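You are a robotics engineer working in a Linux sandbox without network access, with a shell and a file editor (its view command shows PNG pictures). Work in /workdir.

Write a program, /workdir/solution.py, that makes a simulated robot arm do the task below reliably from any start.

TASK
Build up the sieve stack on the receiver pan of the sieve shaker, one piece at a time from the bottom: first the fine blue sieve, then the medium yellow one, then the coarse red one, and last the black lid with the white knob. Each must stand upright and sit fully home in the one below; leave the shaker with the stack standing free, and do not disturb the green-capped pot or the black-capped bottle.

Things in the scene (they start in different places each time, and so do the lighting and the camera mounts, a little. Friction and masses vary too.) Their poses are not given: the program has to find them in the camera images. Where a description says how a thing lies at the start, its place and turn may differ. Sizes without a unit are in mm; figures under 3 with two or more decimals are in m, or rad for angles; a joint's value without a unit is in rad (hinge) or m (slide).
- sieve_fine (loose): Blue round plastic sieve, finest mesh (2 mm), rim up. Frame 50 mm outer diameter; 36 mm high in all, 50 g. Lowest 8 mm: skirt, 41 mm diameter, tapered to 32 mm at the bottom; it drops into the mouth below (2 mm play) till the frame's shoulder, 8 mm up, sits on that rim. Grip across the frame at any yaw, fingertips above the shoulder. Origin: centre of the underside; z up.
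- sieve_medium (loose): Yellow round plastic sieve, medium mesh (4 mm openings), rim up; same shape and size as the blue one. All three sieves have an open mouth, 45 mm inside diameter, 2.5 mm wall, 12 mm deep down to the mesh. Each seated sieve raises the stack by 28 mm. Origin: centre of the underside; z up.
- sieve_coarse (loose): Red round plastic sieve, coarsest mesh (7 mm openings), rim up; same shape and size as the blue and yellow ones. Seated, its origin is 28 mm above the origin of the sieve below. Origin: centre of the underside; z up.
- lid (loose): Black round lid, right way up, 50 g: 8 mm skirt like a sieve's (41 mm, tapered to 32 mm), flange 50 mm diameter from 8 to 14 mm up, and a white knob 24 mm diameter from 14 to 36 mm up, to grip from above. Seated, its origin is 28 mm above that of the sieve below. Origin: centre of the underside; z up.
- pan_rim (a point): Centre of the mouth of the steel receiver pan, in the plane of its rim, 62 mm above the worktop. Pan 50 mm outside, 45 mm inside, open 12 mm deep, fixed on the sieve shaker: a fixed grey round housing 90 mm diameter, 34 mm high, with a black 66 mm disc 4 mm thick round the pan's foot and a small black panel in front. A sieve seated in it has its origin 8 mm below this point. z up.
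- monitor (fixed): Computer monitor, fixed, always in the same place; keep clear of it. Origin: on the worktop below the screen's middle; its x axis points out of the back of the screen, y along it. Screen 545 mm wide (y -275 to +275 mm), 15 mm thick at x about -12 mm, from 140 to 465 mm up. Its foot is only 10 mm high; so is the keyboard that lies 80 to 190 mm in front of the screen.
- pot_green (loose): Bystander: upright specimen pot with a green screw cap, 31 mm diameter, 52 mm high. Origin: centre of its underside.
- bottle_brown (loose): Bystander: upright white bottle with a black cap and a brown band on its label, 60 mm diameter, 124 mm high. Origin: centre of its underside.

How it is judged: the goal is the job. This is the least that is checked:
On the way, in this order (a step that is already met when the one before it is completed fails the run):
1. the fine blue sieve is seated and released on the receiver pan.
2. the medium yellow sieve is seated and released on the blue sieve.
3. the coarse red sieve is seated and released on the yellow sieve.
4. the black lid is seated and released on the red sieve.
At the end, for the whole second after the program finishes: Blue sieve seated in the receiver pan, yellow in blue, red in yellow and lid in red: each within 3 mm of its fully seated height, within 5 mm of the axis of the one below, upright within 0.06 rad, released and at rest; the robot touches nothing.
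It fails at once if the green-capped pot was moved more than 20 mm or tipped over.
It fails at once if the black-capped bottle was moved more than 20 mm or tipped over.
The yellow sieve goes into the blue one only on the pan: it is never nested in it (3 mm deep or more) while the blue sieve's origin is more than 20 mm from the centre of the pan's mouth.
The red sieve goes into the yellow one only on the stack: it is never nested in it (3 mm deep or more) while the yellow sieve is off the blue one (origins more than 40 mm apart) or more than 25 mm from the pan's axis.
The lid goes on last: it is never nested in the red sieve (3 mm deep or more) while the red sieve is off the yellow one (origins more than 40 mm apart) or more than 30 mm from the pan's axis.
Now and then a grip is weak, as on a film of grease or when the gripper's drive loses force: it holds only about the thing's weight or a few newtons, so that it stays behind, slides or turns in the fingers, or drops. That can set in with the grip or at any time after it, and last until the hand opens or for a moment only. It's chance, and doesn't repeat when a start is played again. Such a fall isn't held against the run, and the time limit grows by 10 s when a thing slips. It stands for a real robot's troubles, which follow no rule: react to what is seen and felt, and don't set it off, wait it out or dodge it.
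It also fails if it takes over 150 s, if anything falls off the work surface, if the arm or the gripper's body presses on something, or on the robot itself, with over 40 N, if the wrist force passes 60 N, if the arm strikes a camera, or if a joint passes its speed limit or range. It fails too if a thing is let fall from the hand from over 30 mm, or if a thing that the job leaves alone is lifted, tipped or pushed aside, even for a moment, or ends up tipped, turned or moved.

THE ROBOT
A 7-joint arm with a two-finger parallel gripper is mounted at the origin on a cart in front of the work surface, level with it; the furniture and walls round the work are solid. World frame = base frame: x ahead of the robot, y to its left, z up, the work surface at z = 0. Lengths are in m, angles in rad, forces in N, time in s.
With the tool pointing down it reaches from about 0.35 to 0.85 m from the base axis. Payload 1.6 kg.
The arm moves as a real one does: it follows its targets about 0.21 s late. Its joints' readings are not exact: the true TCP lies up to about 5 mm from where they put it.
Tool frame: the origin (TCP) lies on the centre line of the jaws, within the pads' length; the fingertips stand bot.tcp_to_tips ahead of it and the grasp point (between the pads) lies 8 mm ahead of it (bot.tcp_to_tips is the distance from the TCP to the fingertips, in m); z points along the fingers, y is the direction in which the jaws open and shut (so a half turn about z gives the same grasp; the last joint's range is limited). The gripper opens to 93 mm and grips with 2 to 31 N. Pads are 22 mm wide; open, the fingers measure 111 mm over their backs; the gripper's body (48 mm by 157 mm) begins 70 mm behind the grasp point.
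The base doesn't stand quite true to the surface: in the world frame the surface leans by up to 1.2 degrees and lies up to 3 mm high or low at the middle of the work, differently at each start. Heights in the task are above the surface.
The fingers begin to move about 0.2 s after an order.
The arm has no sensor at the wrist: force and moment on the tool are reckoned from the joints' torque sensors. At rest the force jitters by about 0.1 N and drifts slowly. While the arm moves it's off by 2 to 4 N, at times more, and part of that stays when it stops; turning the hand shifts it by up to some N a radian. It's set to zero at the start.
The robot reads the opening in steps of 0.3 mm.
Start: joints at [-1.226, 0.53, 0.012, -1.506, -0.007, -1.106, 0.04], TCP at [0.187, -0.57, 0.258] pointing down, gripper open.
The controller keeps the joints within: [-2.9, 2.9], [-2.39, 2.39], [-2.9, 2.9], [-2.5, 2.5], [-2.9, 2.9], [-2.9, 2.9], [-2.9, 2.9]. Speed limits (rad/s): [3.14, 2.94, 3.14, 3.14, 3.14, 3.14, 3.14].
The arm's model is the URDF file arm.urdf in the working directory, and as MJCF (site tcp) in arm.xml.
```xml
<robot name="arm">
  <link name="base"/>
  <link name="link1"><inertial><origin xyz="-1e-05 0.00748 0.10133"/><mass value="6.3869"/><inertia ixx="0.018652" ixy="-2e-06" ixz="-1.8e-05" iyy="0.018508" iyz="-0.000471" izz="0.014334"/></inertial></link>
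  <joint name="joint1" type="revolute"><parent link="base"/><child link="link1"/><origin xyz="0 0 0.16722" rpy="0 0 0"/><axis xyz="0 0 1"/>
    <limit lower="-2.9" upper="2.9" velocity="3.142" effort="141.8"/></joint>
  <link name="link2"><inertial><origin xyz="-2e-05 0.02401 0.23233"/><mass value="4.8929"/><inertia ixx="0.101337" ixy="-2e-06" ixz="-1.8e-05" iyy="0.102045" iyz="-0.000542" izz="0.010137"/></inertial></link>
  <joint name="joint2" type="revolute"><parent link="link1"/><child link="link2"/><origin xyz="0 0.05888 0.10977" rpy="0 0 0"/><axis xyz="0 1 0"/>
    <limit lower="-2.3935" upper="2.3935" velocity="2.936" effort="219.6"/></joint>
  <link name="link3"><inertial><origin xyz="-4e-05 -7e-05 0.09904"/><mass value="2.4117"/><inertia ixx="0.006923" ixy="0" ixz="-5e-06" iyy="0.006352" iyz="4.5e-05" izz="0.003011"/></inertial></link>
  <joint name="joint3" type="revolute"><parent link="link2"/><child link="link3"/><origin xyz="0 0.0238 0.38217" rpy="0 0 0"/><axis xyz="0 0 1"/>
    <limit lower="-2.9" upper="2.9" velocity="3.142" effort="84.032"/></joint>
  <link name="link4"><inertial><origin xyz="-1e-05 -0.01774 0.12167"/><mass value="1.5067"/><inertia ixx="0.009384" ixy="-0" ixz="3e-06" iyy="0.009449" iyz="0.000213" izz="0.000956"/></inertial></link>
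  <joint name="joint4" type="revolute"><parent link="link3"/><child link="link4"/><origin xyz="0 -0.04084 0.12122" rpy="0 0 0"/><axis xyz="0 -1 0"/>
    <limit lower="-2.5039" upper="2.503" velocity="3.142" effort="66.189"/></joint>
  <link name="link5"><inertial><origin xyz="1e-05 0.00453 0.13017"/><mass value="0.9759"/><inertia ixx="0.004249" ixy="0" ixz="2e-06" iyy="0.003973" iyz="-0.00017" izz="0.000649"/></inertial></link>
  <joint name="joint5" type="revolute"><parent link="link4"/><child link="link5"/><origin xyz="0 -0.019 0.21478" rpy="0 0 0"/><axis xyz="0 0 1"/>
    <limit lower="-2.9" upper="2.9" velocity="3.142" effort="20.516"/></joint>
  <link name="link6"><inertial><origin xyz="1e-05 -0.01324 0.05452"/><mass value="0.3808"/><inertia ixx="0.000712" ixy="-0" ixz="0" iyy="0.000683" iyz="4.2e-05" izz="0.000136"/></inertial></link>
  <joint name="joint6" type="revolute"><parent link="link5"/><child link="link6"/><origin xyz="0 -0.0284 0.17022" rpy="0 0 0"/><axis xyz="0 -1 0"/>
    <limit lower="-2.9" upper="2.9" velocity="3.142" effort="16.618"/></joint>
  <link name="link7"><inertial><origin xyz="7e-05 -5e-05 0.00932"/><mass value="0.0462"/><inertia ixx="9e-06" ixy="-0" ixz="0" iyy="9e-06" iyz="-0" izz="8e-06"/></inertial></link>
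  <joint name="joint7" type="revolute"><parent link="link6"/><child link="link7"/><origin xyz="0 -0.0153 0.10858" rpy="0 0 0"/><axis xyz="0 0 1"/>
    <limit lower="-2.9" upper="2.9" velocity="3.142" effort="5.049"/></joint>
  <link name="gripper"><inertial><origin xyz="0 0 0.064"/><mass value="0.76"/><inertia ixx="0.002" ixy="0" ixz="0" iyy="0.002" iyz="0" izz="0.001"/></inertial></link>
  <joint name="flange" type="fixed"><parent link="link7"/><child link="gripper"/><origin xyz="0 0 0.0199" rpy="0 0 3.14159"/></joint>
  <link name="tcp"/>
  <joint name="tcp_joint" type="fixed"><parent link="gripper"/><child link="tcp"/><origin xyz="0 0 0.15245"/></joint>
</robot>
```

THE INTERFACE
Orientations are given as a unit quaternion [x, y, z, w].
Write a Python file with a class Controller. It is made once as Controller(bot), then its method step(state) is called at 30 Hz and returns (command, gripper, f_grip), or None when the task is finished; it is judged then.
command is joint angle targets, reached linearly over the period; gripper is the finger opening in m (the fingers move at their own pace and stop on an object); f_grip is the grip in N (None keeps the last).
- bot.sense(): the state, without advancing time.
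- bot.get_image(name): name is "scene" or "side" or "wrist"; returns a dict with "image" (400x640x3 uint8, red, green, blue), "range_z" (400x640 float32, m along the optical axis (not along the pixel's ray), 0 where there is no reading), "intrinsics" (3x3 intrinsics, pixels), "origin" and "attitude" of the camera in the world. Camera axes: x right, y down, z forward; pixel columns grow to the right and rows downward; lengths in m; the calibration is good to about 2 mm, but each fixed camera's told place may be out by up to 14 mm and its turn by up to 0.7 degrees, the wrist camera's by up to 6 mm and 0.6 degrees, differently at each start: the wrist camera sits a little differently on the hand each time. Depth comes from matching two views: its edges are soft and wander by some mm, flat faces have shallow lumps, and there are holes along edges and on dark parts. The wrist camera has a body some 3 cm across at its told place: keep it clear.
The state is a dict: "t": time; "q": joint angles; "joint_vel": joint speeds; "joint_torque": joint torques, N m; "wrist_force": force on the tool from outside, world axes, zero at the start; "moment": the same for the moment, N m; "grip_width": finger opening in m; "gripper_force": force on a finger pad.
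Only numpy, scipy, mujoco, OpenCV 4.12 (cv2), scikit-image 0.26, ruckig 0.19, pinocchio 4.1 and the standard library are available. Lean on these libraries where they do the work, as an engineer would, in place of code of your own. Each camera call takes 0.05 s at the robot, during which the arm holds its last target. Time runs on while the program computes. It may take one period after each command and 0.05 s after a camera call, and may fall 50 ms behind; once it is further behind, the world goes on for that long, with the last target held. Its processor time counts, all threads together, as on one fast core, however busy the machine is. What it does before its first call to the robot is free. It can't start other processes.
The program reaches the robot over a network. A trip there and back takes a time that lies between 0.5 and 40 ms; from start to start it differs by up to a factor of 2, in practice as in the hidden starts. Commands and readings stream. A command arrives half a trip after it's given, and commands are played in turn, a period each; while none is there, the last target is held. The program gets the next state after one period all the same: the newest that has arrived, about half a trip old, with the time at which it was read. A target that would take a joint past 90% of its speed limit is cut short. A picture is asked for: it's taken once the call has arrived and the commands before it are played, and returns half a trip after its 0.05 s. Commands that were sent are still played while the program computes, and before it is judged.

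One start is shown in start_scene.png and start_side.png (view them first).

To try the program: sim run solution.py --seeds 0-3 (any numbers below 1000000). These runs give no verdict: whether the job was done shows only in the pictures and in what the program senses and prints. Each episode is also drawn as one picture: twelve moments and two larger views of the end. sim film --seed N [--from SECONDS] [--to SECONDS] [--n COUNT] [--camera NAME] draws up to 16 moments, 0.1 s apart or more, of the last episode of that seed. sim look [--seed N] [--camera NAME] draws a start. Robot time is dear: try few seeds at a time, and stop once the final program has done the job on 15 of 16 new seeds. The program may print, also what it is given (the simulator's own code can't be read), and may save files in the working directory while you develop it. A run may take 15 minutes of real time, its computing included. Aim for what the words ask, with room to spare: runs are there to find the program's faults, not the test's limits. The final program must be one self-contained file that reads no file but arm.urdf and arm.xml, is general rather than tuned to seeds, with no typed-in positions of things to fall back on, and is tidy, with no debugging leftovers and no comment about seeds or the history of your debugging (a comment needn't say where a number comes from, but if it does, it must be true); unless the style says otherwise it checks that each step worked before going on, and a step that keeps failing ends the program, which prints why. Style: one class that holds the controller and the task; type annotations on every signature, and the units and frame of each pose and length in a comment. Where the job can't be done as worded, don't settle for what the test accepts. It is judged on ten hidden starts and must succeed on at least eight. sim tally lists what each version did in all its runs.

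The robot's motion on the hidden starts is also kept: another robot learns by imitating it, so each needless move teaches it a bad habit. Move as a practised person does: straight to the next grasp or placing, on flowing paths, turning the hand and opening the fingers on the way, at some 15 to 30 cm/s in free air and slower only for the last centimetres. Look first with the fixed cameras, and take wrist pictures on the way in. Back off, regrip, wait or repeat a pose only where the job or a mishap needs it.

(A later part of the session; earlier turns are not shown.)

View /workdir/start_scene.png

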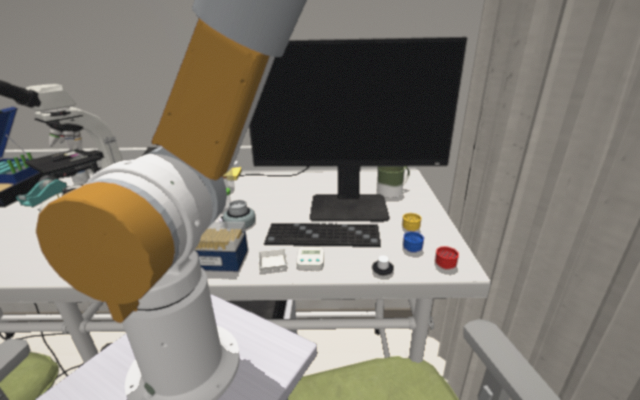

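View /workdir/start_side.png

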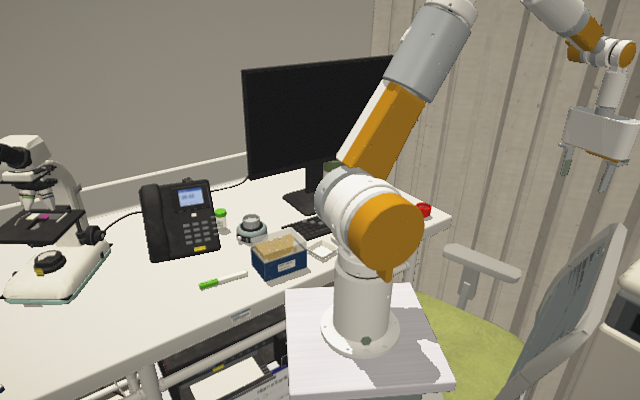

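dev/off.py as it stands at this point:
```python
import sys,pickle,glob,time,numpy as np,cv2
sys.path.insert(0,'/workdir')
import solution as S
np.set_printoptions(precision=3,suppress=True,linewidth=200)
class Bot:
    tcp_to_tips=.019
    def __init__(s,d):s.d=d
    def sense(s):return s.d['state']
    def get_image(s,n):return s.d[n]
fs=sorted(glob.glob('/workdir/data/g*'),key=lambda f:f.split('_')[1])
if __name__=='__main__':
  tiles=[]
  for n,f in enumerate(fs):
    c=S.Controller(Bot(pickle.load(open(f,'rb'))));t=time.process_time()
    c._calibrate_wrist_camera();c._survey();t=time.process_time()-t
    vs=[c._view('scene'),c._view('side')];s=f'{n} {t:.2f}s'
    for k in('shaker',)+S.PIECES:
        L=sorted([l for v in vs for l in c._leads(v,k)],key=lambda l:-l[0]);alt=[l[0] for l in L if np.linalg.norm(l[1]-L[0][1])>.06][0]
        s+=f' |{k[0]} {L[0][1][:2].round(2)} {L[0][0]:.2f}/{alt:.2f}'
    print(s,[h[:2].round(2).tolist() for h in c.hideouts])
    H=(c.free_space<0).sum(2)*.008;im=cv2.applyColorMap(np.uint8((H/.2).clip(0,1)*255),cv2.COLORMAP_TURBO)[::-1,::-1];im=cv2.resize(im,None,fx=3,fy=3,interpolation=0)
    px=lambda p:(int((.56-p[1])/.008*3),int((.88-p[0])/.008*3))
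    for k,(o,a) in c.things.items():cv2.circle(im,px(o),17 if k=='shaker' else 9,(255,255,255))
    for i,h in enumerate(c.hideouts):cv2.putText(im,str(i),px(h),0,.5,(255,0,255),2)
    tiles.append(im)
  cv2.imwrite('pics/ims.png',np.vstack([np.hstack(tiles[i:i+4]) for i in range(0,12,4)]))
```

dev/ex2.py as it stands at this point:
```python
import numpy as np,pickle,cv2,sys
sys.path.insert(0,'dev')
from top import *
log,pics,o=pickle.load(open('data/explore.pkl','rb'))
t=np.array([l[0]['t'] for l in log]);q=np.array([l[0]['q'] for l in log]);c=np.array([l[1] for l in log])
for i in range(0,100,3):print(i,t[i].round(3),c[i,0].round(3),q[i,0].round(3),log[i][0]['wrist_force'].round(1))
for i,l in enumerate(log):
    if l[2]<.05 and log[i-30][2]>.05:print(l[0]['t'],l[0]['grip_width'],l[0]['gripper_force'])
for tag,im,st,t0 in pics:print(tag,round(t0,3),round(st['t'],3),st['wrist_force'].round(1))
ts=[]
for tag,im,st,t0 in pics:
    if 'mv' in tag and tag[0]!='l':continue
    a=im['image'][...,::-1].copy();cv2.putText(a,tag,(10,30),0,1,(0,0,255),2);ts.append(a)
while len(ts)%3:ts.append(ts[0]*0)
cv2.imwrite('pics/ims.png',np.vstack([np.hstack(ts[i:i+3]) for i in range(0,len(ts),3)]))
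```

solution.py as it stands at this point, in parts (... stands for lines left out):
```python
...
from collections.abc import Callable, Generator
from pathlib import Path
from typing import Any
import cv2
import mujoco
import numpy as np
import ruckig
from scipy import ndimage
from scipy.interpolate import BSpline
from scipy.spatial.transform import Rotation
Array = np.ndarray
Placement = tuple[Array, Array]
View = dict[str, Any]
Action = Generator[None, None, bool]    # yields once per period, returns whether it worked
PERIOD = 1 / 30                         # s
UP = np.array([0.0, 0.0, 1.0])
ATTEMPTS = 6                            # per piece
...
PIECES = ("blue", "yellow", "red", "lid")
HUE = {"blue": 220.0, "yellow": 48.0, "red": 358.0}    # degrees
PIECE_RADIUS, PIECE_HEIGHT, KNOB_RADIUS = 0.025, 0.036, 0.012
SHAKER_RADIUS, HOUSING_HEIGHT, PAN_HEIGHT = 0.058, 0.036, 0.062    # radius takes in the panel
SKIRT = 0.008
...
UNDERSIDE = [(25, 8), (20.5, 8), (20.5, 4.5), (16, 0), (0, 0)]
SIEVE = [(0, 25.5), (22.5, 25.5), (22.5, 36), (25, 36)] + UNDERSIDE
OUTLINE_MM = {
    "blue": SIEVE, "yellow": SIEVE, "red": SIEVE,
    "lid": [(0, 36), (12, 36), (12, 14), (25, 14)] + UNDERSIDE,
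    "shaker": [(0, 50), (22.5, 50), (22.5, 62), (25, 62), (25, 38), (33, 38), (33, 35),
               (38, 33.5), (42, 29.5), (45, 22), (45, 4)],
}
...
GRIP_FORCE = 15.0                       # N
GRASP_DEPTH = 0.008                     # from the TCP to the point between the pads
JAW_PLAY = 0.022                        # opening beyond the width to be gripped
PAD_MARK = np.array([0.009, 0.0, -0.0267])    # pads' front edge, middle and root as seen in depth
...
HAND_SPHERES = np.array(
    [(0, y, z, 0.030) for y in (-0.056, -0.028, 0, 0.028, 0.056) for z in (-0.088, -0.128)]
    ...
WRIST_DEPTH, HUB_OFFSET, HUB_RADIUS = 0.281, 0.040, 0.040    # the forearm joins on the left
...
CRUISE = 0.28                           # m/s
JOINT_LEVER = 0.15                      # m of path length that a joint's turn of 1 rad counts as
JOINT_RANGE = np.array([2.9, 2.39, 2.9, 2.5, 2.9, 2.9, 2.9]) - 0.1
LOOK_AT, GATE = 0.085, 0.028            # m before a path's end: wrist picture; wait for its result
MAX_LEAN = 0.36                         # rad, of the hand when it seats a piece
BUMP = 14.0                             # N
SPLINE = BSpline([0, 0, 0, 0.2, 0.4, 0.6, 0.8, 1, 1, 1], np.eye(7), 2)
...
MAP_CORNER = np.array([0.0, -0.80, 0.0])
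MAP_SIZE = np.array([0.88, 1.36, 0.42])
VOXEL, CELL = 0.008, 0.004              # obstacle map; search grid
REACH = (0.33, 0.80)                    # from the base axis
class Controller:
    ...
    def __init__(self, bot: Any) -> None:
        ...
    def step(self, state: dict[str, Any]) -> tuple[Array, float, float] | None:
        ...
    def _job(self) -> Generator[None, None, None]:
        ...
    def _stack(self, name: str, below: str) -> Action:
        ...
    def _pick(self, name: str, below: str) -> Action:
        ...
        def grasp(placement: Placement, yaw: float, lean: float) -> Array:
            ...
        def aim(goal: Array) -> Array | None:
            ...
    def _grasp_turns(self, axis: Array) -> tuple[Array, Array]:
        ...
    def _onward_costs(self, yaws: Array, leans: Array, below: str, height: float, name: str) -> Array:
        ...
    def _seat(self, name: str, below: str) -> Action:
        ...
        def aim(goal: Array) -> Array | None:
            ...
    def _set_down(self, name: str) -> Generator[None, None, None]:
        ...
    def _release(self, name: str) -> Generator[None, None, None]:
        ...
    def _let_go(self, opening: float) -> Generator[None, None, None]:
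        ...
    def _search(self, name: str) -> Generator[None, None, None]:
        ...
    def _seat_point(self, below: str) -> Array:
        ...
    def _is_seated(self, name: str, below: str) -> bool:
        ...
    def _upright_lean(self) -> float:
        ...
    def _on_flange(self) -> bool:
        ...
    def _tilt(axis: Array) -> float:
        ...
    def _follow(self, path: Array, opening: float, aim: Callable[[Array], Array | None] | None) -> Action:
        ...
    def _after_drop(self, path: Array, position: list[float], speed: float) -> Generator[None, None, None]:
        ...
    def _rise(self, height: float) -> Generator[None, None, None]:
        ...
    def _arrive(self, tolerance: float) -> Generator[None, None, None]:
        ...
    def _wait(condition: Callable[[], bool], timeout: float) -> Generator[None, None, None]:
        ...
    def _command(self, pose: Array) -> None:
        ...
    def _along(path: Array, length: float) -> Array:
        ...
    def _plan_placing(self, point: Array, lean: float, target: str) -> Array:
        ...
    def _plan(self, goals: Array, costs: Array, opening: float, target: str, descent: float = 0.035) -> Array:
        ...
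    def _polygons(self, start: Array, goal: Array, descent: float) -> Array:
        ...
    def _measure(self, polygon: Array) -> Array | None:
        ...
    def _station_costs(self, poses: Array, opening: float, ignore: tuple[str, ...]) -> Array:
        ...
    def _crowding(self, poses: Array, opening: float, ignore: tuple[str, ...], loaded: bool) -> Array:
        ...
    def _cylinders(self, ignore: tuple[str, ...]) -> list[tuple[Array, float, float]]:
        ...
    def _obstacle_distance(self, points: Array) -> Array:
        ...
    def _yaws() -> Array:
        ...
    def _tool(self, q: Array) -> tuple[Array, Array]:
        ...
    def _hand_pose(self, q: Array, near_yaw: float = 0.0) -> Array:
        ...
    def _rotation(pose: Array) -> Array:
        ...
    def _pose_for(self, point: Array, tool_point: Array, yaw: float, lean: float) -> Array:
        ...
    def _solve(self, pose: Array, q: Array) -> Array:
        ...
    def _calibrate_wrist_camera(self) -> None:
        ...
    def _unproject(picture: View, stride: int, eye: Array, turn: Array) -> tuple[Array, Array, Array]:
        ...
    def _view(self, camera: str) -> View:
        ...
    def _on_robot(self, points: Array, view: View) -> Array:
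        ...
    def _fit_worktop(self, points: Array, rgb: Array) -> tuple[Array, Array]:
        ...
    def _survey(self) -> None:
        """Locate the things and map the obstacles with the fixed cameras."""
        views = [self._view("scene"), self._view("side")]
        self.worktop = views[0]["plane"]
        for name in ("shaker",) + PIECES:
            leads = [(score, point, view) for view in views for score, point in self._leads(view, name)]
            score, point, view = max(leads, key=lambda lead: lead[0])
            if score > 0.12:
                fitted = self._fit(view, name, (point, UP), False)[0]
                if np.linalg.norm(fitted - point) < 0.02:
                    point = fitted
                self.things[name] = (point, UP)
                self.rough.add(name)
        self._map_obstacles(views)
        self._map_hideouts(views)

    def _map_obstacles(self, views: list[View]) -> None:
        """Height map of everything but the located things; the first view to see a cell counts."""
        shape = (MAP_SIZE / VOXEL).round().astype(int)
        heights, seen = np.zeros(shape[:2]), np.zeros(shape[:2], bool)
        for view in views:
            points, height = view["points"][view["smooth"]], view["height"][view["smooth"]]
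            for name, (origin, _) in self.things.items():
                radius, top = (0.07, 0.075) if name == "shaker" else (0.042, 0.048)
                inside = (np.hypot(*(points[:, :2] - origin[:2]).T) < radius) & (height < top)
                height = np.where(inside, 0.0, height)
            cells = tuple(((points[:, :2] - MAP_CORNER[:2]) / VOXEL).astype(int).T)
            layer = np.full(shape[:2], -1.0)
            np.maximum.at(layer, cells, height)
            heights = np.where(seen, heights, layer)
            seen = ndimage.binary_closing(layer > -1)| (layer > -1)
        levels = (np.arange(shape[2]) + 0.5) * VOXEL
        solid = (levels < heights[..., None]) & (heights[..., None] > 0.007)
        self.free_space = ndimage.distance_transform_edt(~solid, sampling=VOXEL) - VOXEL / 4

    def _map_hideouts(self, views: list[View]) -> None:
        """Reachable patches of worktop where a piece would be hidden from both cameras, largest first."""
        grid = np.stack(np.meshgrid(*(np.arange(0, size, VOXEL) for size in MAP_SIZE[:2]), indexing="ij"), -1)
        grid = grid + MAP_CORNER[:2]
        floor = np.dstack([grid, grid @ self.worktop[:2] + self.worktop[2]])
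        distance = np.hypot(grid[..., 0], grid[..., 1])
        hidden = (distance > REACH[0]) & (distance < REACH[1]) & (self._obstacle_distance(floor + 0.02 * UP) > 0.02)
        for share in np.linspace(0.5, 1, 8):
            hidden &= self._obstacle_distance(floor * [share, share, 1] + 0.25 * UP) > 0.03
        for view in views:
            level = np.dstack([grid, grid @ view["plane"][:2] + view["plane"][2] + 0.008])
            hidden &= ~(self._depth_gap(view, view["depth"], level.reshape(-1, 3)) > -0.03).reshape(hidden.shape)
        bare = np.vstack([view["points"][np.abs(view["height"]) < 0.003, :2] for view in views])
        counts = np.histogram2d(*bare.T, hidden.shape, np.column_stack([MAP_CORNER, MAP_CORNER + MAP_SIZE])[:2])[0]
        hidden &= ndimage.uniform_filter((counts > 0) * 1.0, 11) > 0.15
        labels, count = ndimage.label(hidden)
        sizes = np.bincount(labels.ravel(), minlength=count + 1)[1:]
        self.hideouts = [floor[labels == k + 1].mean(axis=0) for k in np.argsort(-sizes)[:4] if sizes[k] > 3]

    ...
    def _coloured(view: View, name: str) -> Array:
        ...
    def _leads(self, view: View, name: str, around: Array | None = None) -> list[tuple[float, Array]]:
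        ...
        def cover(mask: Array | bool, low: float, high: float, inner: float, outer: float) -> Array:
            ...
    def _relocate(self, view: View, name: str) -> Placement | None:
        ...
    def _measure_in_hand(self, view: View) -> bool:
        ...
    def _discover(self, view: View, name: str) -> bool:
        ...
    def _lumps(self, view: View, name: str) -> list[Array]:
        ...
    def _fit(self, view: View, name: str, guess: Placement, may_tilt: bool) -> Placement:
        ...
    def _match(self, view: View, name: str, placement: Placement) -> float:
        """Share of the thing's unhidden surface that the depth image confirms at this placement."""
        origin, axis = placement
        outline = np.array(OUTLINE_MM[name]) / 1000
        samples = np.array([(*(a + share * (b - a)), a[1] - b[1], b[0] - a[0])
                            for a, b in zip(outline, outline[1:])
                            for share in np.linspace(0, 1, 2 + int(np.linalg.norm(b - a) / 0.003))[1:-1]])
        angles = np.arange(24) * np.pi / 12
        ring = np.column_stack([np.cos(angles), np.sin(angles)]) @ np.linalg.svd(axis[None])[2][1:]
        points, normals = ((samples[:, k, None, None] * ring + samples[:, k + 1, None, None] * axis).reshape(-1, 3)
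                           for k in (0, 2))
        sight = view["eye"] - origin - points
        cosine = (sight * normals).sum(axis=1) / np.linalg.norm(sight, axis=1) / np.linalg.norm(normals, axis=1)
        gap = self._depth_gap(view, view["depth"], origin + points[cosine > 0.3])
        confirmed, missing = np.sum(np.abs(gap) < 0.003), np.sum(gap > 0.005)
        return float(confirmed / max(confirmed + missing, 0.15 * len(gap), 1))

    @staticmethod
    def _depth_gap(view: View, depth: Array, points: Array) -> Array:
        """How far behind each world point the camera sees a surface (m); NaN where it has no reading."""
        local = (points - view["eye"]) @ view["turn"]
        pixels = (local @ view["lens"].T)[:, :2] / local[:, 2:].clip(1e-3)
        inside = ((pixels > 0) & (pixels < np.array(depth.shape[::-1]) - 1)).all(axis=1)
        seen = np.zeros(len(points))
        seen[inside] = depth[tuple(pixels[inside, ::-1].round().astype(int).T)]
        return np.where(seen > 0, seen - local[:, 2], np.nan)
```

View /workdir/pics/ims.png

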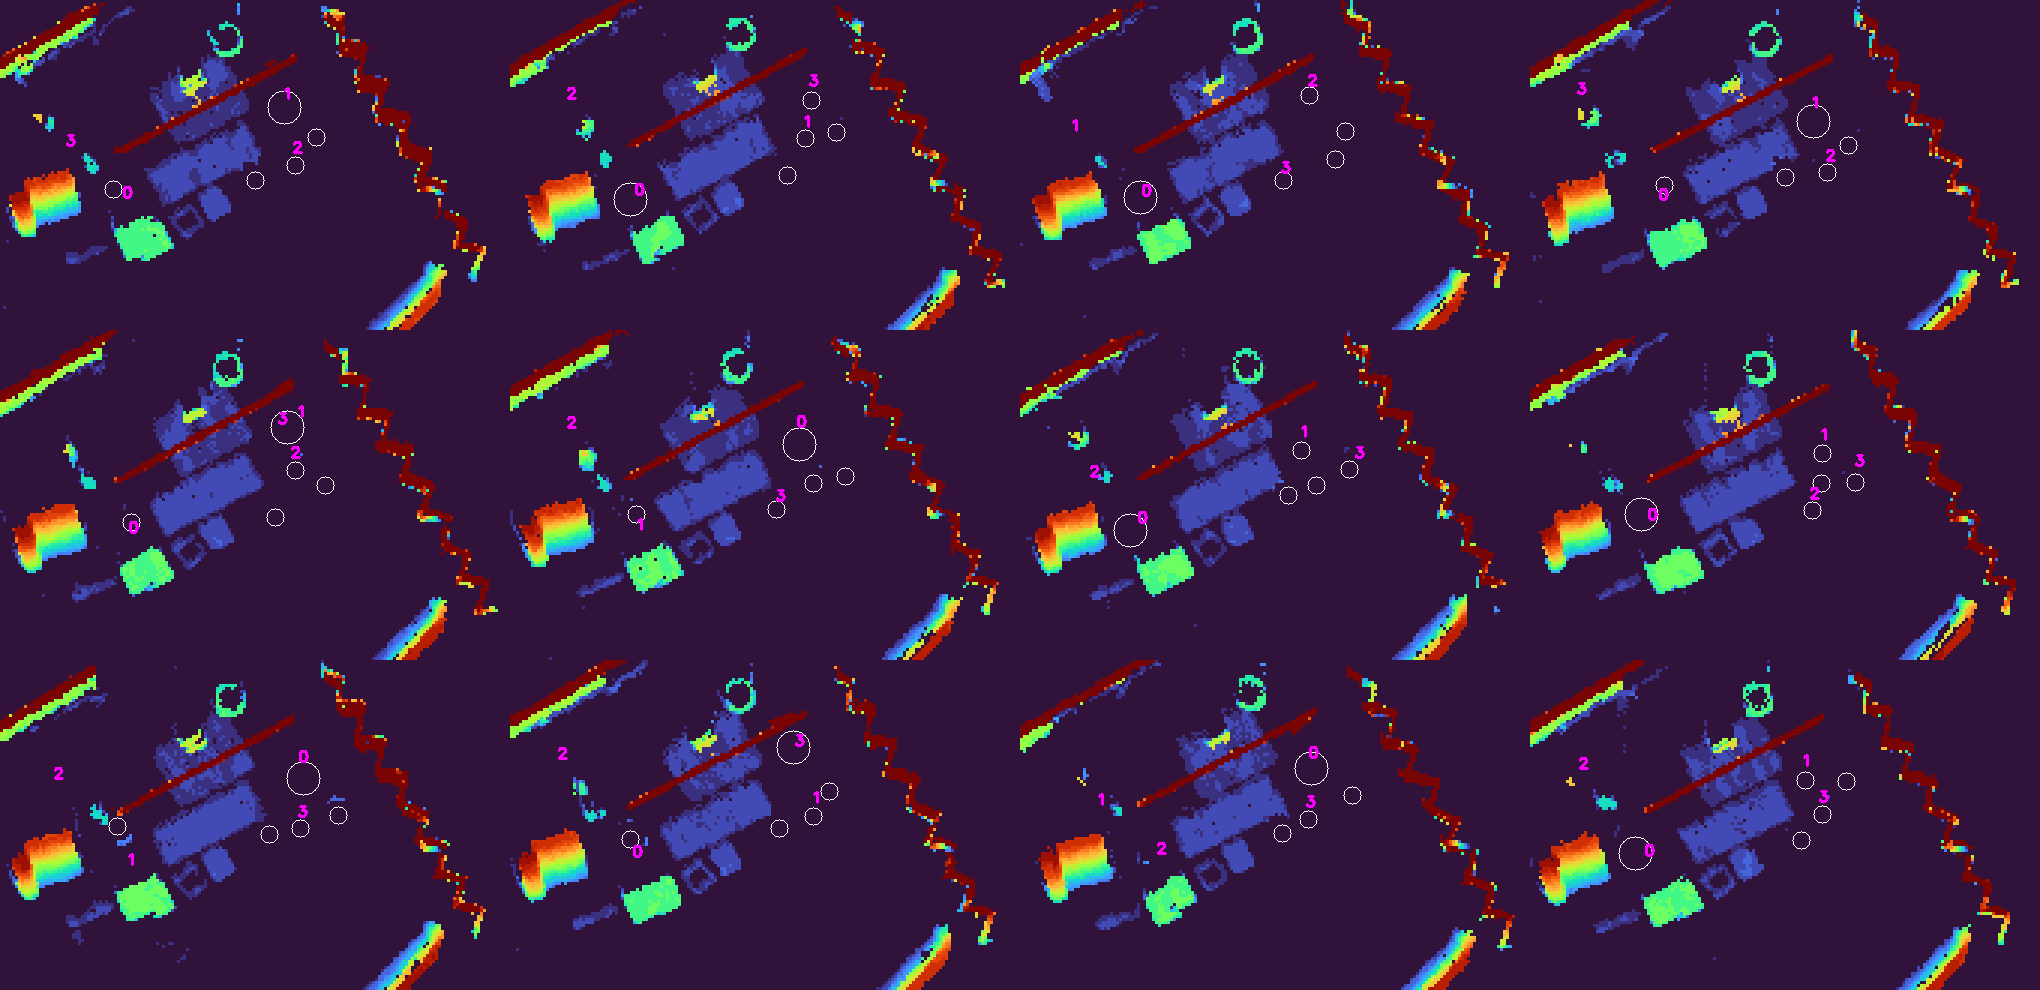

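```bash
cd /workdir; python - <<'E'
s=open('solution.py').read()
a=s.index('    def _map_obstacles');b=s.index('    def _map_hideouts')
s=s[:a]+'''    def _align(self, view: View, reference: View) -> None:
        """Move a view onto the reference, by the shift at which their height maps agree best."""
        fixed, moving = (self._height_map(v["points"][v["smooth"]], v["height"][v["smooth"]], CELL)
                         for v in (reference, view))
        rows, columns = np.nonzero(moving[10:-10, 10:-10] > -0.01)
        rows, columns = rows[::3] + 10, columns[::3] + 10
        shifts = np.mgrid[-10:11, -10:11].reshape(2, -1).T
        other = fixed[rows + shifts[:, :1], columns + shifts[:, 1:]]
        raised = (np.maximum(other, moving[rows, columns]) > 0.007) & (other > -0.01)
        agreeing = np.abs(other - moving[rows, columns]) < 0.006
        best = shifts[np.argmax((raised * (2 * agreeing - 1)).sum(axis=1))] * CELL
        view["points"][:, :2] += best
        view["eye"][:2] += best
        view["plane"][2] -= view["plane"][:2] @ best

    @staticmethod
    def _height_map(points: Array, height: Array, cell: float) -> Array:
        """The greatest height in each map cell; -1 where there is no point."""
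        shape = (MAP_SIZE[:2] / cell).round().astype(int)
        cells = ((points[:, :2] - MAP_CORNER[:2]) / cell).astype(int).clip(0, shape - 1)
        heights = np.full(shape, -1.0)
        np.maximum.at(heights, tuple(cells.T), height)
        return heights

    def _map_obstacles(self, scene: View, side: View) -> None:
        """Map everything but the located things; the side view fills in what the scene view misses."""
        extra = side["smooth"] & ~(self._depth_gap(scene, side["points"]) > -0.03)
        points, height = (np.concatenate([scene[key][scene["smooth"]], side[key][extra]])
                          for key in ("points", "height"))
        for name, (origin, _) in self.things.items():
            radius, top = (0.07, 0.075) if name == "shaker" else (0.042, 0.048)
            height[(np.hypot(*(points[:, :2] - origin[:2]).T) < radius) & (height < top)] = 0.0
        heights = self._height_map(points, height, VOXEL)[..., None]
        solid = (np.arange(VOXEL / 2, MAP_SIZE[2], VOXEL) < heights) & (heights > 0.007)
        self.free_space = ndimage.distance_transform_edt(~solid, sampling=VOXEL) - VOXEL / 4

'''+s[b:]
s=s.replace('self._map_obstacles(views)','self._map_obstacles(*views)').replace('''        self.worktop = views[0]["plane"]
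''','''        self.worktop = views[0]["plane"]
        self._align(views[1], views[0])
''').replace('score > 0.12','score > 0.06')
s=s.replace('self._depth_gap(view, view["depth"], ','self._depth_gap(view, ').replace('def _depth_gap(view: View, depth: Array, points: Array)','def _depth_gap(view: View, points: Array)').replace('''        local = (points - view["eye"]) @ view["turn"]
''','''        depth, local = view["depth"], (points - view["eye"]) @ view["turn"]
''')
s=s.replace('''        for share in np.linspace(0.5, 1, 8):''','''        for centre, radius, _ in self._cylinders(()):
            hidden &= np.linalg.norm(grid - centre, axis=2) > radius + PIECE_RADIUS
        for share in np.linspace(0.5, 1, 8):''')
open('solution.py','w').write(s)
E
cat > dev/off2.py <<'E'
from off import *
for n,f in enumerate(fs):
    c=S.Controller(Bot(pickle.load(open(f,'rb'))))
    vs=[c._view('scene'),c._view('side')];e=vs[1]['eye'].copy();t=time.process_time();c._align(vs[1],vs[0]);s=f'{n} {time.process_time()-t:.3f} {(vs[1]["eye"]-e)[:2]*1000}'
    for k in('shaker',)+S.PIECES:
        L=[c._leads(v,k)[0] for v in vs]
        if min(l[0] for l in L)>.28:
            F=[c._fit(v,k,(l[1],S.UP),False)[0] for v,l in zip(vs,L)];s+=f' {k[0]}{((F[1]-F[0])*1000).round()[:2]}'
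    t=time.process_time();c._calibrate_wrist_camera();c._survey();print(s,round(time.process_time()-t,2))
log,pics,o=pickle.load(open('data/explore.pkl','rb'))
c=S.Controller(Bot(pickle.load(open(fs[0],'rb'))));c._calibrate_wrist_camera();c._survey();print(c.things)
for tag,im,st,_ in pics[1:]:
    k={'l':'lid','y':'yellow','s':'shaker','b':'blue','h':'shaker'}[tag[0]];c.bot.d['wrist']=im;c.state=st
    t=time.process_time();v=c._view('wrist');t1=time.process_time();r=c._relocate(v,k);t2=time.process_time()
    print(tag,r and (r[0]*1000,r[1]),round(c._match(v,k,c.things[k]),2),round(t1-t,3),round(t2-t1,3))
print(c.map_shift)
E
python dev/off2.py
```

```text
0 0.057 [-12. -24.] 0.5
1 0.030 [4. 8.] y[-8.  3.] l[-2. -2.] 0.48
2 0.028 [-4.  8.] b[-6.  1.] l[-2. -1.] 0.49
3 0.034 [ 16. -20.] y[18. -3.] 0.5
4 0.039 [0. 0.] y[11. -3.] r[16. -6.] 0.51
5 0.035 [-8.  0.] y[-0. -5.] r[9. 1.] 0.5
6 0.037 [ 8. -4.] b[ 5. -8.] 0.52
7 0.035 [  0. -28.] s[  7. -18.] y[ 18. -15.] 0.51
8 0.038 [  0. -16.] y[23. -4.] r[21. -7.] 0.51
9 0.038 [ 12. -20.] b[18. -4.] r[12. -4.] 0.52
10 0.041 [ 4. 20.] r[-10.   6.] 0.52
11 0.040 [  4. -12.] l[13.  1.] 0.52
12 0.039 [ 12. -12.] y[ 14. -12.] r[ 13. -12.] 0.52
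13 0.040 [  0. -20.] s[ 2. -1.] b[ 8. -2.] r[7. 0.] 0.52
14 0.041 [-12.   4.] b[ 7. -2.] 0.52
15 0.042 [ 12. -20.] y[ 15. -11.] r[11.  1.] l[18. -8.] 0.51
16 0.031 [12.  8.] y[ 2. -9.] r[-0. -5.] l[ 2. -8.] 0.49
17 0.039 [4. 8.] b[ 8. -0.] 0.51
18 0.032 [ 12. -20.] 0.51
19 0.036 [-20.  -4.] s[-0. -4.] 0.51
20 0.041 [  4. -16.] s[12. -3.] r[24. -6.] 0.52
21 0.038 [ 20. -16.] b[  9. -17.] 0.54
22 0.047 [ 0. -8.] b[ 18. -12.] y[ 13. -16.] 0.54
23 0.047 [ 0. -8.] b[ 25. -16.] r[ 8. -1.] 0.54
24 0.042 [-4.  8.] s[ 9. -7.] b[ 14. -11.] 0.56
25 0.046 [ 16. -20.] b[21. -7.] r[18.  0.] 0.52
26 0.042 [16.  8.] l[21. -5.] 0.55
27 0.045 [ 8. 12.] b[-6. -2.] 0.56
{'shaker': (array([ 0.592, -0.197, -0.008]), array([0., 0., 1.])), 'blue': (array([ 0.44 , -0.228, -0.007]), array([0., 0., 1.])), 'yellow': (array([ 0.398, -0.121, -0.007]), array([0., 0., 1.])), 'red': (array([0.362, 0.234, 0.006]), array([0., 0., 1.])), 'lid': (array([ 0.514, -0.285, -0.01 ]), array([0., 0., 1.]))}
l_hi (array([ 523.453, -288.625,   -6.37 ]), array([ 0.002, -0.025,  1.   ])) 0.97 0.009 0.012
l_mv (array([ 522.992, -288.776,   -6.518]), array([ 0.018, -0.025,  1.   ])) 0.97 0.009 0.005
l_lo (array([ 523.479, -288.967,   -6.34 ]), array([ 0.012, -0.024,  1.   ])) 0.98 0.009 0.006
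y_mv (array([ 402.684, -123.872,   -2.814]), array([ 0.013, -0.012,  1.   ])) 0.99 0.009 0.009
y_hi (array([ 402.809, -124.074,   -3.965]), array([ 0.011, -0.013,  1.   ])) 1.0 0.009 0.005
y_mv (array([ 403.374, -123.343,   -4.076]), array([ 0.007, -0.03 ,  1.   ])) 1.0 0.009 0.006
y_lo (array([ 403.597, -124.41 ,   -3.792]), array([ 0.005, -0.018,  1.   ])) 1.0 0.01 0.006
s_mv (array([ 601.53 , -201.336,   -6.098]), array([0., 0., 1.])) 0.98 0.012 0.01
s_hi (array([ 601.115, -201.554,   -4.986]), array([0., 0., 1.])) 0.99 0.009 0.005
s_mv (array([ 601.312, -201.851,   -5.03 ]), array([0., 0., 1.])) 1.0 0.009 0.005
s_lo (array([ 601.371, -202.142,   -4.987]), array([0., 0., 1.])) 1.0 0.009 0.006
b_mv (array([ 446.252, -231.368,   -5.355]), array([ 0.008, -0.016,  1.   ])) 1.0 0.01 0.01
b_hi (array([ 447.032, -231.35 ,   -5.742]), array([ 0.013, -0.014,  1.   ])) 1.0 0.009 0.006
b_mv (array([ 447.394, -231.192,   -5.76 ]), array([ 0.006, -0.023,  1.   ])) 1.0 0.008 0.006
b_lo (array([ 447.458, -231.417,   -5.626]), array([ 0.007, -0.023,  1.   ])) 1.0 0.009 0.005
b_at (array([ 448.014, -231.799,   -5.629]), array([-0.001, -0.017,  1.   ])) 1.0 0.009 0.006
b_grip (array([ 440.252, -227.071,   -5.475]), array([ 0.003, -0.023,  1.   ])) 1.0 0.009 0.006
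hold_hi (array([ 601.326, -201.582,   -5.087]), array([0., 0., 1.])) 1.0 0.01 0.006
hold_lo (array([ 601.171, -201.846,   -5.16 ]), array([0., 0., 1.])) 1.0 0.01 0.006
[ 0.009 -0.004  0.004]
```

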